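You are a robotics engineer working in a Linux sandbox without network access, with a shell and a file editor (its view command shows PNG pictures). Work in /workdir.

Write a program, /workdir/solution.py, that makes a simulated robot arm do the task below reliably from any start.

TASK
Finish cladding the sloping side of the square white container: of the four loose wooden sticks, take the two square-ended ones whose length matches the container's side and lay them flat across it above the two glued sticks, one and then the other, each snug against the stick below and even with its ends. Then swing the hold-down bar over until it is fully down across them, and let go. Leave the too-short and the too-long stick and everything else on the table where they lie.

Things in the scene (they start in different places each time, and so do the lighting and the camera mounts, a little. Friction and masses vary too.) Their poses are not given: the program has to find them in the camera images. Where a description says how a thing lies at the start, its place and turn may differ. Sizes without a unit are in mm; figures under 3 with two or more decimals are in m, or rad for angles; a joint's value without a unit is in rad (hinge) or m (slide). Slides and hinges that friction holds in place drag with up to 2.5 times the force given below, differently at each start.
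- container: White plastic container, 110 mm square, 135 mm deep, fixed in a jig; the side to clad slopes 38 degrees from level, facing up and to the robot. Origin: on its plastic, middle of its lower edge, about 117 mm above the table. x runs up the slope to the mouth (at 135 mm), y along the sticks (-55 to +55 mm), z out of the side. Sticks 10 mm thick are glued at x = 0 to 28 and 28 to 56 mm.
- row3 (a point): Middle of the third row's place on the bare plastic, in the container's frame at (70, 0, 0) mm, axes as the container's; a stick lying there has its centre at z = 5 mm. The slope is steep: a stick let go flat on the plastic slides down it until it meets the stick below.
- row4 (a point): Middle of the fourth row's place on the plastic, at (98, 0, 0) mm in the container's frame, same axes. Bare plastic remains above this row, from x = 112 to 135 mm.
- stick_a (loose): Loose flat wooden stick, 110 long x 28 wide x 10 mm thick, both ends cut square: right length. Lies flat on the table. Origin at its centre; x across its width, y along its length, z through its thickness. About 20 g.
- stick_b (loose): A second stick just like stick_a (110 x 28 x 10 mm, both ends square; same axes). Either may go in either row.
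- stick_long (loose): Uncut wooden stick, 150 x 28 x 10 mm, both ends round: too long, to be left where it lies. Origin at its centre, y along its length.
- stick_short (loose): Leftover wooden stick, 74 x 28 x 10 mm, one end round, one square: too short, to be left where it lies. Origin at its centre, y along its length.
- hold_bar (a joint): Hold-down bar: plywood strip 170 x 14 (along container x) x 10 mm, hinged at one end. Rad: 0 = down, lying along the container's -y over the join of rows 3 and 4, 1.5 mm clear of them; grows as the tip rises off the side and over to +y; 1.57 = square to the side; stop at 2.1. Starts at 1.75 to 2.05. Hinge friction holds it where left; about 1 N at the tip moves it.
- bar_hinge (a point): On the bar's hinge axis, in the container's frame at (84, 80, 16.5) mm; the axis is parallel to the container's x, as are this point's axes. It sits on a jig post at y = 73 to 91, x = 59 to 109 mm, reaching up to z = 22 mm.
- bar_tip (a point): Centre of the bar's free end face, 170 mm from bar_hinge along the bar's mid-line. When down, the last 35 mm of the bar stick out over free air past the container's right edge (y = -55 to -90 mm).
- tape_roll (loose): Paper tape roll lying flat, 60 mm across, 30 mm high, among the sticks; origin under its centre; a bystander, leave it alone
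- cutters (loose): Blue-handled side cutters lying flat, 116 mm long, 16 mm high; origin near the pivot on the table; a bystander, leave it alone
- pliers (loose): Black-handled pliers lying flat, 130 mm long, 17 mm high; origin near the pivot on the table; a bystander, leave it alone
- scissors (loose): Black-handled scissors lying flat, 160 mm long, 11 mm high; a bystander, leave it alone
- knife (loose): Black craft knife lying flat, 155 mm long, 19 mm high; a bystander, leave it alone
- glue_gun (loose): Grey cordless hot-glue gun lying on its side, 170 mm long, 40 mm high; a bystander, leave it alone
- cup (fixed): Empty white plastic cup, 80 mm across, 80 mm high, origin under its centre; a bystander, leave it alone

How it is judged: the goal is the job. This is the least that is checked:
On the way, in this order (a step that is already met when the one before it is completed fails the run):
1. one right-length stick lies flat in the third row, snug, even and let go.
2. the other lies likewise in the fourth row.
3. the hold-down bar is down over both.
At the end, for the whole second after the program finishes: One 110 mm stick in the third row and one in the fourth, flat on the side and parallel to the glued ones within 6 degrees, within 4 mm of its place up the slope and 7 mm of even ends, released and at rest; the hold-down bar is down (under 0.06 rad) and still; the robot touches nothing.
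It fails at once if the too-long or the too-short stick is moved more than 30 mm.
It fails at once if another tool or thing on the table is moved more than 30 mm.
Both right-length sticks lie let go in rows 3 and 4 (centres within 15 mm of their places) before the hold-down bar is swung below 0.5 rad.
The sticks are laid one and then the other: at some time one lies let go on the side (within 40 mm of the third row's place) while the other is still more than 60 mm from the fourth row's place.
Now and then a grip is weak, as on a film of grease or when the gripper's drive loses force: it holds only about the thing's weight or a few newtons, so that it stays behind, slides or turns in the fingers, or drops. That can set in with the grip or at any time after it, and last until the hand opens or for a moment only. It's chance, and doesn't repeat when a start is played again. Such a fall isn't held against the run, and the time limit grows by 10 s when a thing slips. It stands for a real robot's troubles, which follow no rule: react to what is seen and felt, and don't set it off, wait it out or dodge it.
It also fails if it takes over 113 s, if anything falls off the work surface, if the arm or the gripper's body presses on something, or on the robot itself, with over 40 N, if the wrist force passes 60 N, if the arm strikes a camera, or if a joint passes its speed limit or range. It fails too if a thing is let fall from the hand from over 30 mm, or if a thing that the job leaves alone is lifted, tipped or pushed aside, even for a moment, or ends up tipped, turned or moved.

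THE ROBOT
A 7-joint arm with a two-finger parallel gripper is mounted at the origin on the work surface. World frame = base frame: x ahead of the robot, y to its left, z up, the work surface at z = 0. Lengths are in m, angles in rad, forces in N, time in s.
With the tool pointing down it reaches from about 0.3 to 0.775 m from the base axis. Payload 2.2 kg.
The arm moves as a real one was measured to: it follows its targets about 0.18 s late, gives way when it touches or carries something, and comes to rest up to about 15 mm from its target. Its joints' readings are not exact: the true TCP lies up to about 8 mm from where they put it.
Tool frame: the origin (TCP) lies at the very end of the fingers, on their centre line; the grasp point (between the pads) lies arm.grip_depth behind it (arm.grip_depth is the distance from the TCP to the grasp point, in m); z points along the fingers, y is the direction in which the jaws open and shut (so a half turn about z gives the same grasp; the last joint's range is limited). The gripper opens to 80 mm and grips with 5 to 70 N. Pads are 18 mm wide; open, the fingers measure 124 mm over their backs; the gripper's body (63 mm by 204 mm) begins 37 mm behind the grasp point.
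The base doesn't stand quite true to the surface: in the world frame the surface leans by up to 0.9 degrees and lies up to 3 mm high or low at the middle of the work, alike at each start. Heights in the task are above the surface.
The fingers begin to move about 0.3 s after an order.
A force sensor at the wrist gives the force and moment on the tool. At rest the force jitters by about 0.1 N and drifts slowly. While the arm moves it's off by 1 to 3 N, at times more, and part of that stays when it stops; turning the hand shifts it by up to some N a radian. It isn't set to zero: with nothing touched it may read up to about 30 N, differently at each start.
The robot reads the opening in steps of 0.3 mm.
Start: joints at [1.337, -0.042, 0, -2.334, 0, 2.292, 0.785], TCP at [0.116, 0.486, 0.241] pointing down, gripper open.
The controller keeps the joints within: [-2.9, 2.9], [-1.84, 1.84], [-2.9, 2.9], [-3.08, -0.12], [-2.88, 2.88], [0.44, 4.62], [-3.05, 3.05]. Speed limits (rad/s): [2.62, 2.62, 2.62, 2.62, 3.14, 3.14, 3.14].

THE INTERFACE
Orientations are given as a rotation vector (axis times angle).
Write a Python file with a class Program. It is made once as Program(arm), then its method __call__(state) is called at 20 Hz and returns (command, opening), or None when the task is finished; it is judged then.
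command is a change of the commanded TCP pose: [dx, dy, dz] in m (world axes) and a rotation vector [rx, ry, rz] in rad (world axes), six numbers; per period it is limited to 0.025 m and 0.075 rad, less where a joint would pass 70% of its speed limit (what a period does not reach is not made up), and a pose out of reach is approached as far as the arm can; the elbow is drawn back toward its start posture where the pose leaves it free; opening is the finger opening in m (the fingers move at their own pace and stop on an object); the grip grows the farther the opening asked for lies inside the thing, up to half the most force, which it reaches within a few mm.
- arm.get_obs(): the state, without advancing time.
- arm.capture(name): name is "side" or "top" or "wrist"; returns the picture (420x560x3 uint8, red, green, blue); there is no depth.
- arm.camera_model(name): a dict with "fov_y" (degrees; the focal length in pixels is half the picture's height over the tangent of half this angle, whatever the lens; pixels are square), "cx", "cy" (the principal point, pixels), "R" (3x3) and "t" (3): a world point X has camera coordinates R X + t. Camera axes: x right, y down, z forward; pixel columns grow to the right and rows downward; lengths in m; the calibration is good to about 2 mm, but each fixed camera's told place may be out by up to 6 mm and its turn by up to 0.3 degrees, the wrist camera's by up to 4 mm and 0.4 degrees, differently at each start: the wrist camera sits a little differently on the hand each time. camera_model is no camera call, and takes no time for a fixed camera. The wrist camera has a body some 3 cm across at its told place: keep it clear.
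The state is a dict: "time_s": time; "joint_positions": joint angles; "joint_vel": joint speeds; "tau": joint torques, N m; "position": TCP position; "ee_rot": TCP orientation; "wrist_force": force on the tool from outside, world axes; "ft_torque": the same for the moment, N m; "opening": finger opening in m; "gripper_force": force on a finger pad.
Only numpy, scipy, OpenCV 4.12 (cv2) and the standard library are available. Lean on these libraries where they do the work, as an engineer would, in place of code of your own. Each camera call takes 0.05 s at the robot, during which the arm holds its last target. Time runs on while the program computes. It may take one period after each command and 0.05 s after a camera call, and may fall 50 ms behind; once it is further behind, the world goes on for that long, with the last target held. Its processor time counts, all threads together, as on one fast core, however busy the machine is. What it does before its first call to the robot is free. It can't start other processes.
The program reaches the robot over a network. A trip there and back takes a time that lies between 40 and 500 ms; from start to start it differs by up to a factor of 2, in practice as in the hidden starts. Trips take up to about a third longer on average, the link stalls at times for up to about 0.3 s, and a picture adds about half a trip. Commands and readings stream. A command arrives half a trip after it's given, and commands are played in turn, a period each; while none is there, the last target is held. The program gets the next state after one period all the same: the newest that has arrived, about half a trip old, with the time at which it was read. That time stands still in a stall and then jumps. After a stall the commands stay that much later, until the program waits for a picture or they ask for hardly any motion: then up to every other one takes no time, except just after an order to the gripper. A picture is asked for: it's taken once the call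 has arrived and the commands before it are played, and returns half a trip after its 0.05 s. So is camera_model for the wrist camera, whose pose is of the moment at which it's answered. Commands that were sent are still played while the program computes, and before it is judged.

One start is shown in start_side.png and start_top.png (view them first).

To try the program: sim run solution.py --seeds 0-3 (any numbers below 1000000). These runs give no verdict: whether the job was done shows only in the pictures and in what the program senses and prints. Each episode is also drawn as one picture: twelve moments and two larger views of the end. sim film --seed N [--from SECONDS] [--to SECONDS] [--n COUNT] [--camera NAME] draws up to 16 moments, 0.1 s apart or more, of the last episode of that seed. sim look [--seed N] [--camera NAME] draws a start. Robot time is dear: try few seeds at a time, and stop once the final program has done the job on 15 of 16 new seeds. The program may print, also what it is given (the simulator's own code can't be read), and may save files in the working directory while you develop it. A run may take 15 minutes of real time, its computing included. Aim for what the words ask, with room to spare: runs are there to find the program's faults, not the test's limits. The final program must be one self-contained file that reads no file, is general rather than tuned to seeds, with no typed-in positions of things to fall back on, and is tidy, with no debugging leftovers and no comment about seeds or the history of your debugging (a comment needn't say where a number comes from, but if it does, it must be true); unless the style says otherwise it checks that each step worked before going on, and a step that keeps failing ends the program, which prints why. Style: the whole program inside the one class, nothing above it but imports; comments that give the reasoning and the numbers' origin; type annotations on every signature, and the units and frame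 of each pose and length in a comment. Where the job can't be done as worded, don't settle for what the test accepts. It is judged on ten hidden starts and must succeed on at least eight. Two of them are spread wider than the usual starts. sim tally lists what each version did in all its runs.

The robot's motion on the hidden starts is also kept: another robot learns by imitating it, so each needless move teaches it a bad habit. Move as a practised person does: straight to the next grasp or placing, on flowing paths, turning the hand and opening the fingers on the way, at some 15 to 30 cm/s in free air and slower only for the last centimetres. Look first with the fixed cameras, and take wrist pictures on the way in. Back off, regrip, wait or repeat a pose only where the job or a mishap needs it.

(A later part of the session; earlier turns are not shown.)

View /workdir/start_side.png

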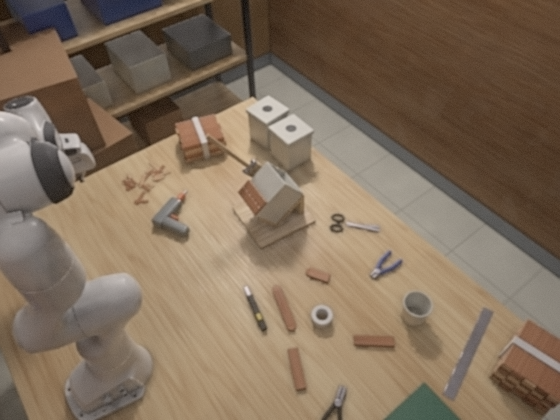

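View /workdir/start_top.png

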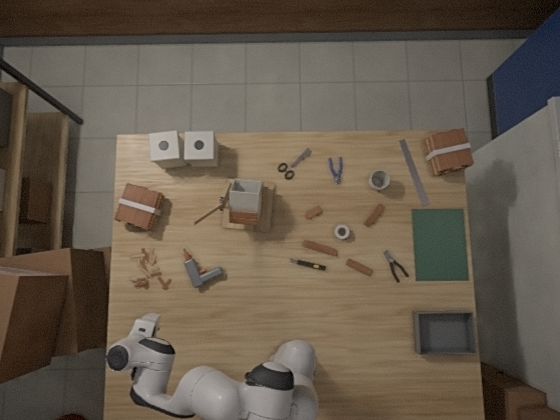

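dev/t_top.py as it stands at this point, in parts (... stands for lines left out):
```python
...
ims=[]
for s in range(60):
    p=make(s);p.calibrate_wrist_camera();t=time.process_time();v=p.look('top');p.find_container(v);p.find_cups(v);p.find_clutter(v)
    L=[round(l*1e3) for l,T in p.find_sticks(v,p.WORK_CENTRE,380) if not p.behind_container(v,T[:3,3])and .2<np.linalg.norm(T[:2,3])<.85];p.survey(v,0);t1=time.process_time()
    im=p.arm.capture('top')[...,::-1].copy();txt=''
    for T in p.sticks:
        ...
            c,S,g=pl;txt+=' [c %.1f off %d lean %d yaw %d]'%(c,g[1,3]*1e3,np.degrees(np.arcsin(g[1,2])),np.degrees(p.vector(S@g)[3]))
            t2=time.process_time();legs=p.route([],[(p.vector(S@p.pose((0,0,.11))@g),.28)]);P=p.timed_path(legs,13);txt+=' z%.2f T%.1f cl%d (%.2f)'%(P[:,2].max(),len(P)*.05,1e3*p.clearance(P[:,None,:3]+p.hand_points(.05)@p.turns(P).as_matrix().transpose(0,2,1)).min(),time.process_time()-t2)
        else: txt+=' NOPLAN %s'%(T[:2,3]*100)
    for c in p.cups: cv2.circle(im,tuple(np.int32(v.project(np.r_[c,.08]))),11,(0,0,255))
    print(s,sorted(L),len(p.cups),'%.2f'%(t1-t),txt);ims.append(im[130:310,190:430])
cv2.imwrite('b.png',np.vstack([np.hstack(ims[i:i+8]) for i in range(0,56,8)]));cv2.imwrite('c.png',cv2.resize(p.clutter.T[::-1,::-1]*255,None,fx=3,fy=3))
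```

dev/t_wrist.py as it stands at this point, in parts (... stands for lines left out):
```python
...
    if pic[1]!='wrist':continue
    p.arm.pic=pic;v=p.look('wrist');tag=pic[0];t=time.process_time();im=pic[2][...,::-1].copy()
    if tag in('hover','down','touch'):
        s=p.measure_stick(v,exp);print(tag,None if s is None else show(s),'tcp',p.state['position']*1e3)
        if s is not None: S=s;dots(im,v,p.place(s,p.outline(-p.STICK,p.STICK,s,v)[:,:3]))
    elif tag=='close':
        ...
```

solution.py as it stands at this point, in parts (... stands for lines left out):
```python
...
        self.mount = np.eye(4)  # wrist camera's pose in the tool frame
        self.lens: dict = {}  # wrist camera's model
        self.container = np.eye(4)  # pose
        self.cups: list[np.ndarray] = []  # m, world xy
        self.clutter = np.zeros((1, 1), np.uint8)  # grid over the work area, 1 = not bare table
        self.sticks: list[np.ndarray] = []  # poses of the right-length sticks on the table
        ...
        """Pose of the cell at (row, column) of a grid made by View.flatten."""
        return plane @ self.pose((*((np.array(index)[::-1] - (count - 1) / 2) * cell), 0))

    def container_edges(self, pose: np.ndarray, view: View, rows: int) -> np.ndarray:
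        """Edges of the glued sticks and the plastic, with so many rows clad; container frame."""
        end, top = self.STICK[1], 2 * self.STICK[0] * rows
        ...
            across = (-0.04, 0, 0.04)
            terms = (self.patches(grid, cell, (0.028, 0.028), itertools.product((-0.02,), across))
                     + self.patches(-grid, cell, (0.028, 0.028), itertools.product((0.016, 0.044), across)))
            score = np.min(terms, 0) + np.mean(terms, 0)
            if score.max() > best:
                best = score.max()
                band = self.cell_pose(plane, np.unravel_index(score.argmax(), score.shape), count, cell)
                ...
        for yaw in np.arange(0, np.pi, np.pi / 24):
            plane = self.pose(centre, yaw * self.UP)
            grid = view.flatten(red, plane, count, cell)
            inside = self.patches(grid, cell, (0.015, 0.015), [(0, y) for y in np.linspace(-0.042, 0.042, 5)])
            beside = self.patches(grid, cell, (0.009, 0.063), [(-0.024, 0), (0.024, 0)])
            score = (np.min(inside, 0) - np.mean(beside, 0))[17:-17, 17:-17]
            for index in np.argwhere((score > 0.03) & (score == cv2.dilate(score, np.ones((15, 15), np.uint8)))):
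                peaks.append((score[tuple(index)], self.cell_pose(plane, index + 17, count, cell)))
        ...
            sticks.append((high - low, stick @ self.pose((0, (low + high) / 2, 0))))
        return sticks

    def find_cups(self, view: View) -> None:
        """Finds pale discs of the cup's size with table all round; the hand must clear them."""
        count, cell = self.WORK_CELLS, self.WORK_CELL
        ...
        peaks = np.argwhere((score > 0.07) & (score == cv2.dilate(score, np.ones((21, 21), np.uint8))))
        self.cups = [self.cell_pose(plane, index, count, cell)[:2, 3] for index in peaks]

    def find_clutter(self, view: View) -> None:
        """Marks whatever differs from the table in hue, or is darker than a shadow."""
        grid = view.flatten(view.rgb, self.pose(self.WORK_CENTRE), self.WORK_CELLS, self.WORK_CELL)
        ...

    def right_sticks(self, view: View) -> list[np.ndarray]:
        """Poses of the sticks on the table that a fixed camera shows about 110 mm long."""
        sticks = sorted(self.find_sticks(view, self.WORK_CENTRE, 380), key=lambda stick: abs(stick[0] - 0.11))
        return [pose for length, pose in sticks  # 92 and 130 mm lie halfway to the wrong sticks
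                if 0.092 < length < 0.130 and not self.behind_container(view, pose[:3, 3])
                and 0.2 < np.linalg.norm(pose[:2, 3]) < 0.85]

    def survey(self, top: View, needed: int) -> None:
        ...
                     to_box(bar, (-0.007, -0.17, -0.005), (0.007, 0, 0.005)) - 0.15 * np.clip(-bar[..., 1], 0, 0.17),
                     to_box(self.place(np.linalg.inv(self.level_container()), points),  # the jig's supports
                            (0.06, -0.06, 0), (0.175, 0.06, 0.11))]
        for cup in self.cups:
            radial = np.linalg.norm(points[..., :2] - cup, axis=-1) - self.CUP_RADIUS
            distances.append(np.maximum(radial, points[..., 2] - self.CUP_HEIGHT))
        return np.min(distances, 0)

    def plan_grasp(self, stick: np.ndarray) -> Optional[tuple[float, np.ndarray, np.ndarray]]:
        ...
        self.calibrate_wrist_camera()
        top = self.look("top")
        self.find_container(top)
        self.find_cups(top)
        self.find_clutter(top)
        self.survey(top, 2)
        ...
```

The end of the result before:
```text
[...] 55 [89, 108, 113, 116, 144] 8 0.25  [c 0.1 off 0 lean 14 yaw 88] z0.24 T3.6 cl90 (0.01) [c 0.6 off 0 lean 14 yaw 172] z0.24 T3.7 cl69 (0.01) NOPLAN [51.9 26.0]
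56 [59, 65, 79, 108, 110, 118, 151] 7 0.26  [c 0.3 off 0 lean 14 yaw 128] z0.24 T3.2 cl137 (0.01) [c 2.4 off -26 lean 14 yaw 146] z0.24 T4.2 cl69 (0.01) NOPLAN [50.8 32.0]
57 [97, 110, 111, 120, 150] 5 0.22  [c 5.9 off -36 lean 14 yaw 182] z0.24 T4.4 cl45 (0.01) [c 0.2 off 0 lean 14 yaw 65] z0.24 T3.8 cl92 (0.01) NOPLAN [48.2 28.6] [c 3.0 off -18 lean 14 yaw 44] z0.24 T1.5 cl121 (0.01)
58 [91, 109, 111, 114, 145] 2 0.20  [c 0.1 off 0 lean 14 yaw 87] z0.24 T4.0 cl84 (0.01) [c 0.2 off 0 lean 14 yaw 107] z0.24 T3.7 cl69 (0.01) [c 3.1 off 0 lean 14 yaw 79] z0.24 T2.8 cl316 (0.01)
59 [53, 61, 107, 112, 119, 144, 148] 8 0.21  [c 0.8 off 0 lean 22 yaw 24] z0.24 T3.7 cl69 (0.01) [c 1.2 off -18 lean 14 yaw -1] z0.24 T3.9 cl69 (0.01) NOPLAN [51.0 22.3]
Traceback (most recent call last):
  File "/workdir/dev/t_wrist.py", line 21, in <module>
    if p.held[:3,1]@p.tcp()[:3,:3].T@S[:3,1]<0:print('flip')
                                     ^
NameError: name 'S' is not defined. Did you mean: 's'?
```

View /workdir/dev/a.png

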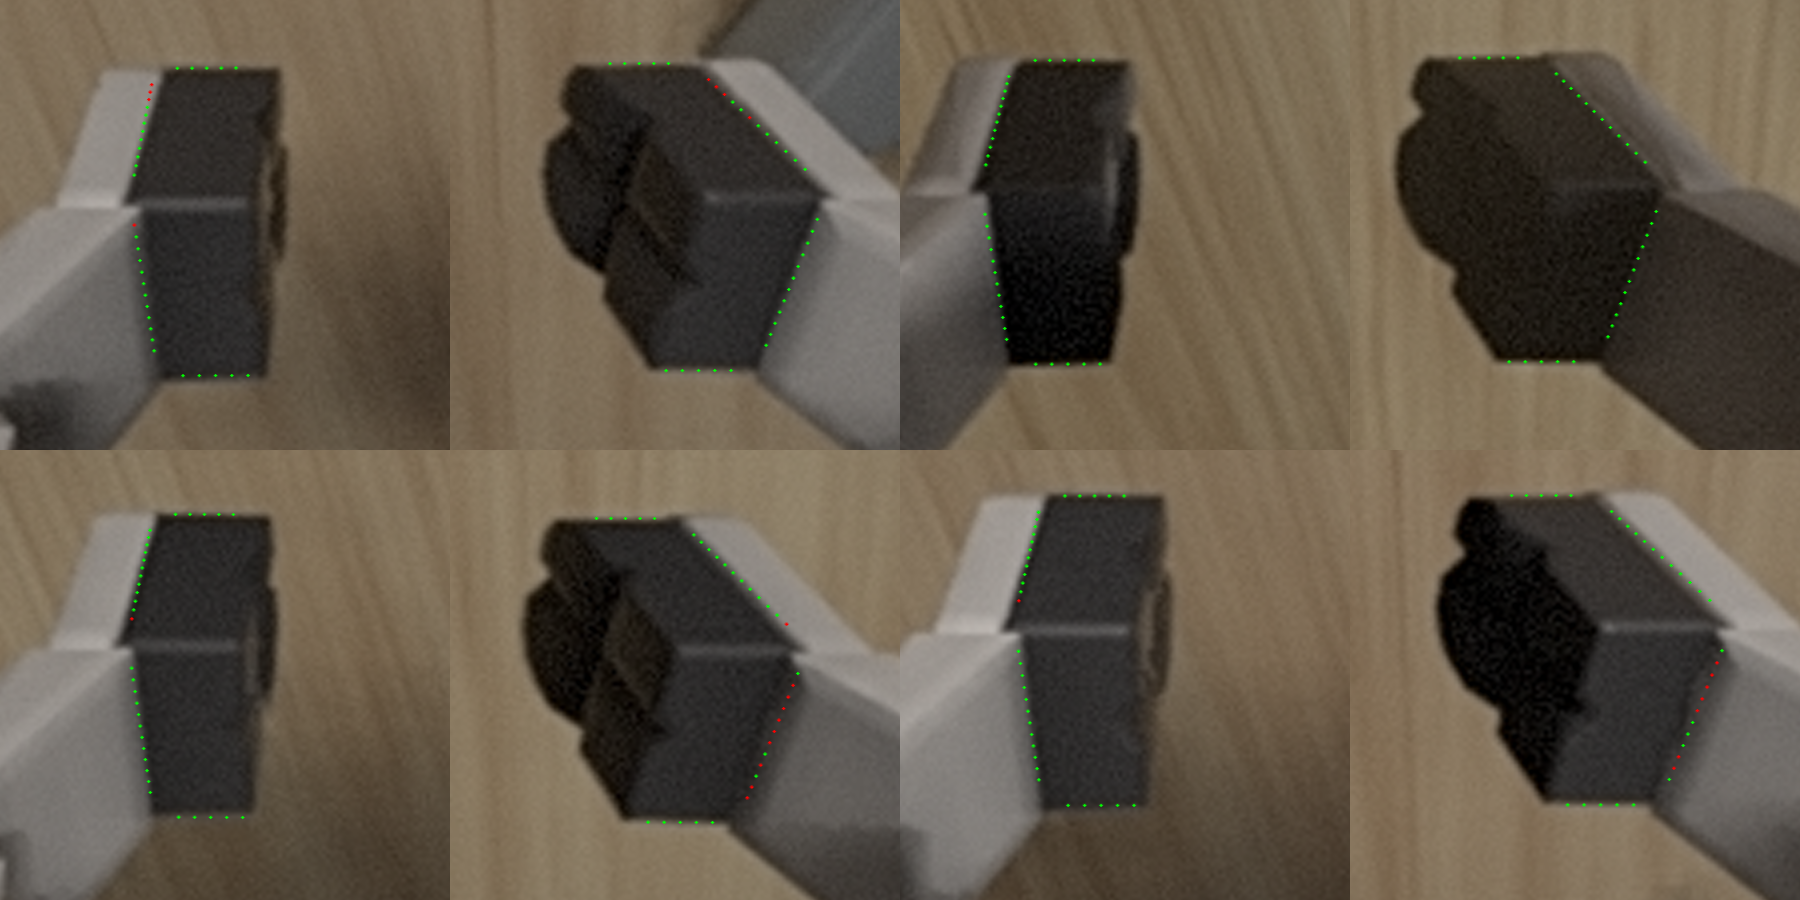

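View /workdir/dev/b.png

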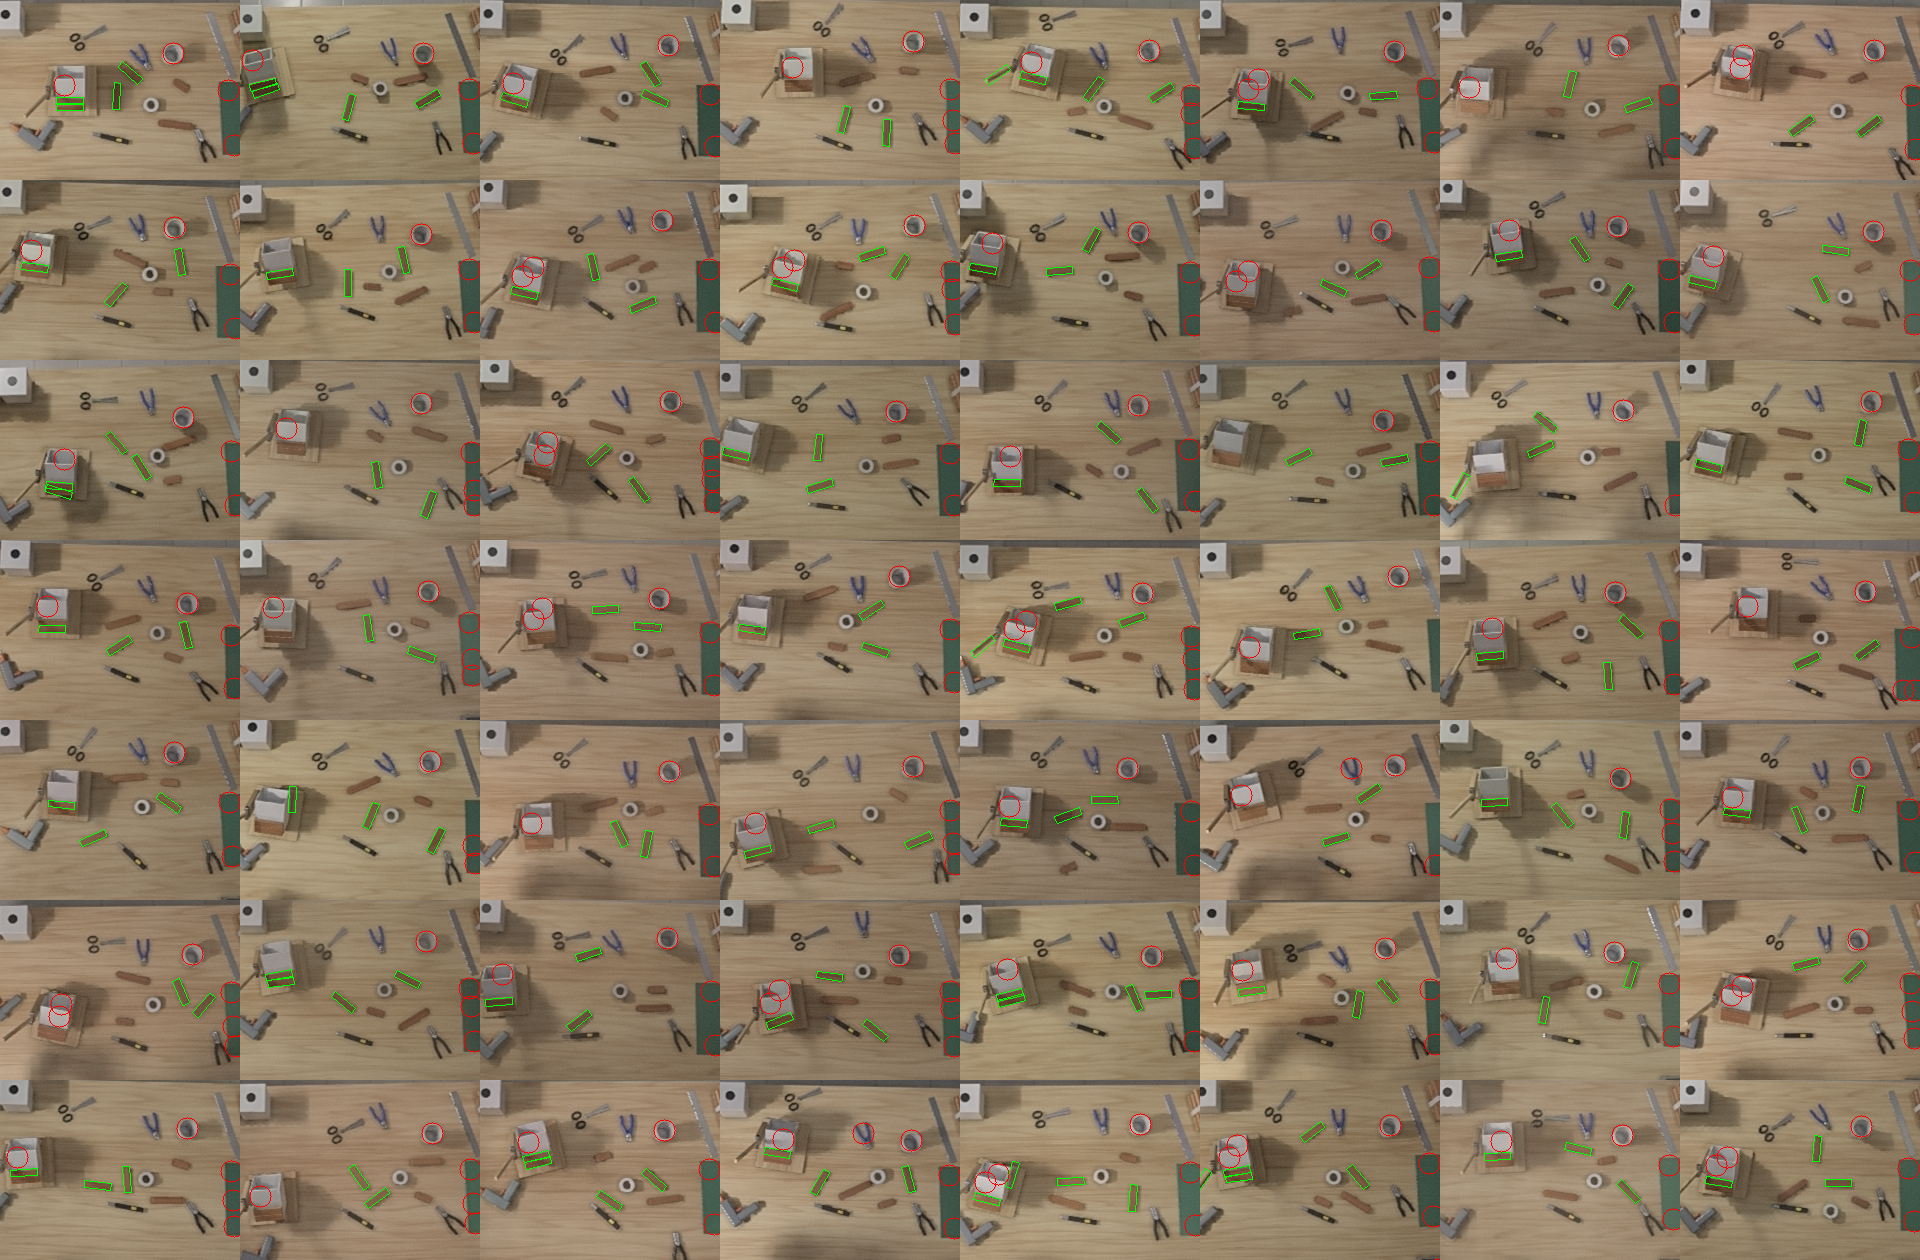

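```bash
cd /workdir; python3 - <<'E'
s=open('solution.py').read()
def rep(a,b):
    global s
    assert s.count(a)==1,a
    s=s.replace(a,b)
rep('''            score = np.min(terms, 0) + np.mean(terms, 0)
            if score.max() > best:''','''            score = (np.min(terms, 0) + np.mean(terms, 0)) * self.in_work_area(self.cell_points(plane, count, cell))
            if score.max() > best:''')
rep('''    def container_edges(''','''    def cell_points(self, plane: np.ndarray, count: int, cell: float) -> np.ndarray:
        """World xy (m) of every cell of a grid made by View.flatten."""
        steps = (np.arange(count) - (count - 1) / 2) * cell
        return plane[:2, 3] + steps[None, :, None] * plane[:2, 0] + steps[:, None, None] * plane[:2, 1]

    @staticmethod
    def in_work_area(points: np.ndarray) -> np.ndarray:
        """Whether points (m, world frame) lie ahead of the robot and about within its reach."""
        radius = np.hypot(points[..., 0], points[..., 1])
        return (points[..., 0] > 0.2) & (radius > 0.25) & (radius < 0.85)

    def container_edges(''')
rep('''            inside = self.patches(grid, cell, (0.015, 0.015), [(0, y) for y in np.linspace(-0.042, 0.042, 5)])''',
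'''            inside = self.patches(grid, cell, (0.009, 0.021), itertools.product((-0.006, 0.006), (-0.036, -0.012, 0.012, 0.036)))''')
rep("np.mean(beside, 0))[17","np.max(beside, 0))[17")
rep('''        return [pose for length, pose in sticks  # 92 and 130 mm lie halfway to the wrong sticks
                if 0.092 < length < 0.130 and not self.behind_container(view, pose[:3, 3])
                and 0.2 < np.linalg.norm(pose[:2, 3]) < 0.85]''','''        return [pose for length, pose in self.find_sticks(view, self.WORK_CENTRE, 380)
                if 0.098 < length < 0.130  # blur adds a few mm; the wrong sticks are 74 and 150 long
                and self.in_work_area(pose[:3, 3]) and not self.behind_container(view, pose[:3, 3])]''')
rep('''        sticks = sorted(self.find_sticks(view, self.WORK_CENTRE, 380), key=lambda stick: abs(stick[0] - 0.11))
''','')
a=s.index("    def find_cups");b=s.index("    def find_clutter")
s=s[:a]+'''    def find_cup(self, view: View) -> None:
        """Finds the cup, the one bystander taller than the gripper's body hangs: a grey disc."""
        count, cell = self.WORK_CELLS, self.WORK_CELL
        plane = self.pose((*self.WORK_CENTRE[:2], self.CUP_HEIGHT))
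        grid = view.flatten(view.redness, plane, count, cell)
        pale = np.clip(np.median(grid) - grid, 0, 0.08)
        ring = np.array([(np.cos(a), np.sin(a)) for a in np.arange(0, 2 * np.pi, np.pi / 6)])
        inside = self.patches(pale, cell, (0.012, 0.012), [(0, 0), *(0.75 * self.CUP_RADIUS * ring)])
        around = self.patches(pale, cell, (0.012, 0.012), 1.35 * self.CUP_RADIUS * ring)
        score = cv2.blur(np.min(inside, 0) + np.mean(inside, 0) - 2 * np.mean(around, 0), (3, 3))
        points = self.cell_points(plane, count, cell)
        score[np.linalg.norm(points - self.container[:2, 3], axis=-1) < 0.17] = 0
        self.cup = points[np.unravel_index(score.argmax(), score.shape)]

'''+s[b:]
rep("        self.cups: list[np.ndarray] = []  # m, world xy","        self.cup = np.zeros(2)  # m, world xy")
rep("self.find_cups(top)","self.find_cup(top)")
rep('''        for cup in self.cups:
            radial = np.linalg.norm(points[..., :2] - cup, axis=-1) - self.CUP_RADIUS
            distances.append(np.maximum(radial, points[..., 2] - self.CUP_HEIGHT))
''','''        radial = np.linalg.norm(points[..., :2] - self.cup, axis=-1) - self.CUP_RADIUS
        distances.append(np.maximum(radial, points[..., 2] - self.CUP_HEIGHT))
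''')
open('solution.py','w').write(s)
E
cd dev; sed -i 's/find_cups/find_cup/; s/for c in p.cups/for c in [p.cup]/; s/len(p.cups),//; s/and .2<np.linalg.norm(T\[:2,3\])<.85/and p.in_work_area(T[:3,3])/' t_top.py
sed -i "s/^    for c in \[p.cup\]/    cv2.polylines(im,[cv2.convexHull(np.int32(v.project(p.place(p.container,p.lattice((0,-.055,0),(.135,.055,0))))))],1,(255,0,0))\n&/" t_top.py
OMP_NUM_THREADS=1 python3 t_top.py
sed -i "s/s=p.measure_stick(v,exp);/print([(l,show(T)) for l,T in p.find_sticks(v,np.r_[exp[:2,3],.01],80)]);s=p.measure_stick(v,exp);/" t_wrist.py; python3 t_wrist.py
```

View /workdir/dev/b.png

```text
0 [73, 111, 112, 149] 0.32  [c 0.9 off 0 lean 14 yaw 175] z0.34 T4.2 cl28 (0.07) [c 3.3 off -36 lean 14 yaw 46] z0.31 T3.8 cl40 (0.05)
1 [73, 96, 110, 112, 147] 0.29  [c 0.8 off 0 lean 14 yaw 119] z0.24 T4.0 cl69 (0.01) [c 0.6 off 0 lean 14 yaw 163] z0.24 T3.0 cl105 (0.01)
2 [75, 110, 113, 146] 0.39  [c 1.5 off -26 lean 22 yaw 31] z0.24 T4.0 cl56 (0.01) [c 0.3 off 0 lean 14 yaw 63] z0.24 T3.9 cl78 (0.01)
3 [81, 106, 111, 153] 0.35  [c 0.7 off 0 lean 14 yaw 175] z0.24 T3.6 cl131 (0.01) [c 0.5 off 0 lean 14 yaw 157] z0.24 T3.1 cl54 (0.01)
4 [76, 112, 113, 143] 0.31  [c 2.3 off 0 lean 14 yaw 121] z0.24 T4.2 cl69 (0.01) [c 0.4 off 0 lean 14 yaw 141] z0.24 T3.5 cl38 (0.03)
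5 [72, 115, 116, 141] 0.37  [c 0.1 off 0 lean 14 yaw 90] z0.24 T4.0 cl69 (0.01) [c 0.9 off -18 lean 14 yaw 47] z0.24 T3.1 cl34 (0.03)
6 [80, 117, 119, 151] 0.37  [c 0.6 off 0 lean 14 yaw 164] z0.24 T3.4 cl45 (0.01) [c 0.2 off 0 lean 14 yaw 109] z0.24 T4.1 cl109 (0.01)
7 [84, 113, 115, 156] 0.29  [c 0.3 off 0 lean 14 yaw 126] z0.24 T3.9 cl148 (0.01) [c 0.3 off 0 lean 14 yaw 125] z0.24 T3.1 cl120 (0.01)
8 [82, 113, 114, 151] 0.33  [c 0.7 off 0 lean 14 yaw 187] z0.24 T4.0 cl69 (0.01) [c 0.4 off 0 lean 14 yaw 136] z0.24 T3.0 cl107 (0.01)
9 [68, 107, 109, 144] 0.30  [c 0.7 off 0 lean 14 yaw 178] z0.24 T3.0 cl39 (0.01) [c 3.2 off -18 lean 14 yaw 9] z0.24 T3.9 cl54 (0.01)
10 [74, 110, 111, 147] 0.30  [c 1.3 off -36 lean 14 yaw 109] z0.24 T3.7 cl99 (0.01) [c 0.8 off 0 lean 14 yaw 9] z0.24 T3.4 cl35 (0.04)
11 [77, 111, 113, 140] 0.32  [c 0.2 off 0 lean 14 yaw 109] z0.24 T4.0 cl24 (0.05) [c 1.4 off -18 lean 22 yaw 145] z0.24 T4.1 cl40 (0.01)
12 [72, 97, 109, 112, 145] 0.30  [c 0.1 off 0 lean 14 yaw 94] z0.24 T3.0 cl82 (0.01) [c 2.5 off 0 lean 14 yaw 148] z0.24 T3.7 cl69 (0.01)
13 [73, 112, 113, 147] 0.31  [c 1.1 off 0 lean 14 yaw -59] z0.24 T3.9 cl48 (0.01) [c 0.3 off 0 lean 14 yaw 61] z0.24 T3.2 cl52 (0.01)
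14 [74, 109, 116, 143] 0.33  [c 0.4 off 0 lean 14 yaw 141] z0.24 T3.9 cl128 (0.01) [c 0.5 off 0 lean 14 yaw 30] z0.24 T3.7 cl41 (0.01)
15 [76, 111, 115, 146] 0.29  [c 0.5 off 0 lean 14 yaw 24] z0.24 T3.3 cl162 (0.01) [c 0.1 off 0 lean 14 yaw 81] z0.24 T3.9 cl69 (0.01)
16 [74, 96, 108, 114, 149] 0.31  [c 0.5 off 0 lean 14 yaw 31] z0.31 T3.6 cl32 (0.05) [c 0.4 off 0 lean 14 yaw 41] z0.34 T4.4 cl12 (0.08)
17 [76, 109, 111, 152] 0.27  [c 0.6 off 0 lean 14 yaw 7] z0.24 T3.4 cl161 (0.01) [c 0.5 off 0 lean 14 yaw 156] z0.24 T3.8 cl199 (0.01)
18 [113, 121, 146] 0.26  [c 0.5 off 0 lean 14 yaw 34] z0.24 T3.6 cl124 (0.01) [c 0.4 off 0 lean 14 yaw 131] z0.31 T3.5 cl40 (0.05)
19 [76, 106, 114, 147] 0.29  [c 0.2 off 0 lean 14 yaw 106] z0.24 T2.7 cl133 (0.01) [c 0.6 off 0 lean 14 yaw 172] z0.24 T3.1 cl52 (0.01)
20 [71, 108, 112, 153] 0.34  [c 3.9 off 0 lean 14 yaw 45] z0.34 T4.0 cl46 (0.05) [c 0.4 off 0 lean 14 yaw 35] z0.24 T3.9 cl57 (0.01)
21 [70, 109, 110, 146] 0.32  [c 0.8 off -18 lean 14 yaw 99] z0.24 T4.2 cl69 (0.01) [c 0.2 off 0 lean 14 yaw 113] z0.24 T3.0 cl55 (0.01)
22 [78, 110, 117, 150] 0.30  [c 0.2 off 0 lean 14 yaw 112] z0.34 T4.2 cl16 (0.07) [c 0.4 off 0 lean 14 yaw 49] z0.34 T4.5 cl9 (0.07)
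23 [71, 107, 113, 147] 0.38  [c 0.2 off 0 lean 14 yaw 67] z0.24 T3.8 cl157 (0.01) [c 1.5 off -18 lean 14 yaw -14] z0.24 T4.1 cl86 (0.01)
24 [73, 107, 113, 149] 0.30  [c 0.6 off 0 lean 14 yaw 9] z0.24 T4.0 cl69 (0.01) [c 0.3 off 0 lean 14 yaw 119] z0.24 T3.1 cl78 (0.01)
25 [76, 110, 111, 148] 0.31  [c 0.7 off 0 lean 14 yaw 6] z0.24 T3.4 cl104 (0.01) [c 0.2 off 0 lean 14 yaw 67] z0.24 T3.9 cl108 (0.01)
26 [78, 114, 116, 151] 0.33  [c 0.1 off 0 lean 14 yaw 91] z0.34 T3.8 cl50 (0.05) [c 3.9 off -36 lean 22 yaw -91] z0.24 T3.8 cl31 (0.01)
27 [74, 110, 120, 153] 0.28  [c 0.2 off 0 lean 14 yaw 69] z0.24 T3.5 cl161 (0.01) [c 0.8 off -18 lean 14 yaw 122] z0.24 T3.9 cl99 (0.01)
28 [72, 110, 112, 144] 0.29  [c 0.2 off 0 lean 14 yaw 105] z0.34 T3.8 cl43 (0.06) [c 2.4 off -9 lean 22 yaw -70] z0.24 T4.0 cl33 (0.01)
29 [80, 111, 113, 145] 0.36  [c 0.5 off 0 lean 14 yaw 24] z0.34 T4.3 cl27 (0.08) [c 0.1 off 0 lean 14 yaw 98] z0.34 T3.7 cl27 (0.07)
30 [75, 109, 111, 150] 0.32  [c 0.7 off 0 lean 14 yaw 0] z0.24 T3.8 cl68 (0.01) [c 0.4 off 0 lean 14 yaw 43] z0.24 T4.2 cl28 (0.01)
31 [76, 112, 115, 147] 0.30  [c 0.2 off 0 lean 14 yaw 112] z0.24 T3.1 cl86 (0.01) [c 0.3 off 0 lean 14 yaw 124] z0.24 T4.0 cl83 (0.01)
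32 [80, 108, 109, 158] 0.32  [c 0.7 off -9 lean 22 yaw 111] z0.24 T2.7 cl35 (0.01) [c 0.3 off 0 lean 14 yaw 53] z0.24 T3.9 cl86 (0.01)
33 [79, 111, 113, 151] 0.33  [c 2.5 off 0 lean 14 yaw 149] z0.24 T4.0 cl145 (0.01) [c 0.8 off 0 lean 14 yaw 155] z0.24 T3.3 cl71 (0.01)
34 [81, 108, 111, 153] 0.28  [c 0.6 off 0 lean 14 yaw 169] z0.34 T3.9 cl40 (0.06) [c 0.5 off 0 lean 14 yaw 25] z0.31 T3.6 cl42 (0.05)
35 [78, 118, 123, 152] 0.32  [c 0.2 off 0 lean 14 yaw 112] z0.34 T4.6 cl43 (0.07) [c 0.1 off 0 lean 14 yaw 98] z0.34 T3.5 cl6 (0.07)
36 [69, 113, 116, 154] 0.31  [c 1.3 off 0 lean 14 yaw -91] z0.24 T3.7 cl26 (0.03) [c 0.2 off 0 lean 14 yaw 109] z0.31 T3.3 cl29 (0.05)
37 [75, 111, 113, 151] 0.29  [c 0.2 off 0 lean 14 yaw 105] z0.24 T3.2 cl82 (0.01) [c 0.3 off 0 lean 14 yaw 122] z0.24 T4.0 cl45 (0.01)
38 [77, 95, 110, 112, 143] 0.28  [c 2.9 off -9 lean 14 yaw 168] z0.24 T4.0 cl83 (0.01) [c 0.4 off 0 lean 14 yaw 37] z0.24 T3.2 cl101 (0.01)
39 [78, 113, 113, 148] 0.30  [c 3.1 off 0 lean 22 yaw -12] z0.24 T4.0 cl64 (0.01) [c 0.6 off 0 lean 14 yaw 18] z0.24 T3.2 cl72 (0.01)
40 [50, 77, 114, 115, 146] 0.30  [c 0.9 off -9 lean 14 yaw 135] z0.24 T4.2 cl21 (0.01) [c 0.6 off 0 lean 14 yaw 19] z0.24 T4.0 cl23 (0.02)
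41 [75, 112, 113, 150] 0.31  [c 0.4 off 0 lean 14 yaw 48] z0.24 T3.0 cl134 (0.01) [c 0.3 off 0 lean 14 yaw 60] z0.24 T3.9 cl131 (0.01)
42 [78, 109, 112, 146] 0.30  [c 0.3 off 0 lean 14 yaw 127] z0.24 T2.8 cl96 (0.01) [c 0.2 off 0 lean 14 yaw 109] z0.24 T3.5 cl40 (0.01)
43 [79, 112, 114, 162] 0.29  [c 0.4 off 0 lean 14 yaw 48] z0.31 T3.8 cl39 (0.05) [c 0.1 off 0 lean 14 yaw 81] z0.34 T4.4 cl0 (0.07)
44 [70, 107, 108, 147] 0.30  [c 1.1 off -26 lean 22 yaw 90] z0.24 T4.3 cl67 (0.01) [c 1.6 off -36 lean 14 yaw 20] z0.24 T3.9 cl91 (0.01)
45 [76, 110, 114, 150] 0.29  [c 0.4 off 0 lean 14 yaw 37] z0.24 T4.0 cl86 (0.01) [c 2.7 off 0 lean 14 yaw 168] z0.24 T3.7 cl95 (0.01)
46 [77, 115, 118, 146] 0.31  [c 1.9 off -26 lean 22 yaw -17] z0.24 T4.2 cl53 (0.01) [c 1.0 off 0 lean 22 yaw -11] z0.24 T2.9 cl49 (0.01)
47 [77, 117, 117, 152] 0.30  [c 0.7 off -18 lean 14 yaw 104] z0.34 T4.0 cl46 (0.05) [c 2.3 off -18 lean 14 yaw -48] z0.24 T4.0 cl31 (0.01)
48 [79, 86, 111, 113, 144] 0.31  [c 0.1 off 0 lean 14 yaw 82] z0.24 T2.9 cl102 (0.01) [c 1.8 off 0 lean 14 yaw 3] z0.24 T3.2 cl138 (0.01)
49 [73, 109, 119, 152] 0.29  [c 0.3 off 0 lean 14 yaw 125] z0.34 T3.6 cl41 (0.06) [c 0.5 off 0 lean 14 yaw 33] z0.34 T3.5 cl38 (0.06)
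50 [82, 114, 116, 149] 0.29  [c 0.3 off 0 lean 14 yaw 55] z0.24 T3.1 cl137 (0.01) [c 0.4 off 0 lean 14 yaw 46] z0.24 T3.9 cl86 (0.01)
51 [76, 110, 114, 148] 0.31  [c 0.6 off 0 lean 14 yaw 11] z0.24 T4.0 cl86 (0.01) [c 0.5 off 0 lean 14 yaw 147] z0.24 T3.0 cl27 (0.01)
52 [78, 108, 115, 146] 0.30  [c 2.0 off -36 lean 14 yaw -8] z0.24 T3.8 cl121 (0.01) [c 0.1 off 0 lean 14 yaw 90] z0.24 T3.1 cl35 (0.01)
53 [75, 93, 113, 114, 144] 0.29  [c 0.4 off 0 lean 14 yaw 37] z0.24 T3.7 cl96 (0.01) [c 0.3 off 0 lean 14 yaw 125] z0.31 T3.8 cl35 (0.05)
54 [75, 88, 110, 113, 143] 0.31  [c 0.4 off 0 lean 14 yaw 40] z0.24 T4.0 cl123 (0.01) [c 0.2 off 0 lean 14 yaw 75] z0.24 T3.7 cl77 (0.01)
55 [70, 108, 113, 144] 0.32  [c 0.1 off 0 lean 14 yaw 88] z0.24 T3.7 cl90 (0.01) [c 0.6 off 0 lean 14 yaw 172] z0.24 T3.7 cl35 (0.03)
56 [76, 108, 110, 151] 0.34  [c 0.7 off -9 lean 14 yaw 146] z0.24 T4.1 cl108 (0.01) [c 0.3 off 0 lean 14 yaw 128] z0.24 T3.2 cl84 (0.01)
57 [58, 70, 110, 111, 151] 0.32  [c 0.2 off 0 lean 14 yaw 65] z0.24 T3.8 cl92 (0.01) [c 0.7 off 0 lean 14 yaw 2] z0.24 T4.2 cl93 (0.01)
58 [80, 109, 110, 145] 0.38  [c 0.2 off 0 lean 14 yaw 107] z0.24 T3.7 cl69 (0.01) [c 0.1 off 0 lean 14 yaw 88] z0.24 T4.0 cl83 (0.01)
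59 [74, 107, 112, 148] 0.33  [c 1.2 off -18 lean 14 yaw -1] z0.24 T3.9 cl175 (0.01) [c 0.8 off 0 lean 22 yaw 24] z0.24 T3.7 cl69 (0.01)
top [477.2 102.7 117.0  -0.1 -38.0  -0.2] [array([542.5, -82.6,   5.0,   0.0,  -0.0,  86.6]), array([ 642.2, -142.2,    5.0,    0.0,   -0.0,  136.3])]
[(np.float64(0.113), array([545.5, -84.5,   5.0,   0.0,  -0.0,  86.2]))]
hover [543.8 -84.3   4.6  -0.1   0.1  86.1] tcp [533.2 -77.6  71.3]
   23 ms
[(np.float64(0.11599999999999999), array([545.9, -86.0,   5.0,  -0.0,   0.0,  86.8]))]
hover [543.2 -86.5   8.0  -0.0   0.0  86.4] tcp [537.2 -79.2  67.7]
   23 ms
[(np.float64(0.092), array([534.0, -83.9,   5.0,  -0.0,   0.0,  86.5])), (np.float64(0.24), array([607.4, -89.7,   5.0,  -0.0,  -0.0,  75.9]))]
down None tcp [535.7 -78.1  17.7]
   28 ms
[(np.float64(0.24), array([570.9, -85.1,   5.0,   0.0,   0.0,  87.7]))]
touch None tcp [534.6 -77.6   2.7]
   21 ms
close [   0.6    8.0   -4.0 -119.2 -117.3  -17.7] tcp in stick [ 1.5  8.4 -5.2]
   4 ms
hover2 False [477.2 102.7 117.0  -0.1 -38.0  -0.2] tcp in stick [ 0.5  8.4 -4.2] stick in cont [84.3 -7.7 53.5 -1.5  1.1  1.6]
   16 ms
hover2 True [474.0 100.4 119.0   0.0 -38.0   0.1] tcp in stick [ 0.5  8.5 -4.2] stick in cont [86.4 -4.4 48.6 -1.6  1.1  1.5]
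   15 ms
down2 True [474.2 100.4 119.0   0.1 -38.0   0.3] tcp in stick [ 0.8  8.6 -4.7] stick in cont [85.8 -7.2 18.0 -2.4  1.3  1.5]
   15 ms
touch2 True [474.0 100.8 118.6   0.1 -38.0   0.3] tcp in stick [ 0.9  8.6 -5.5] stick in cont [85.9 -7.4  7.2 -2.0  1.0  1.0]
   16 ms
up True [473.8 100.4 118.7  -0.1 -38.0  -0.2] [69.4 -7.3  5.0 -0.0 -0.0  0.1]
   26 ms
up2 True [475.0  99.3 119.5  -0.1 -38.1  -0.1] [69.7 -7.5  5.0 -0.0 -0.0 -0.0]
   24 ms
```

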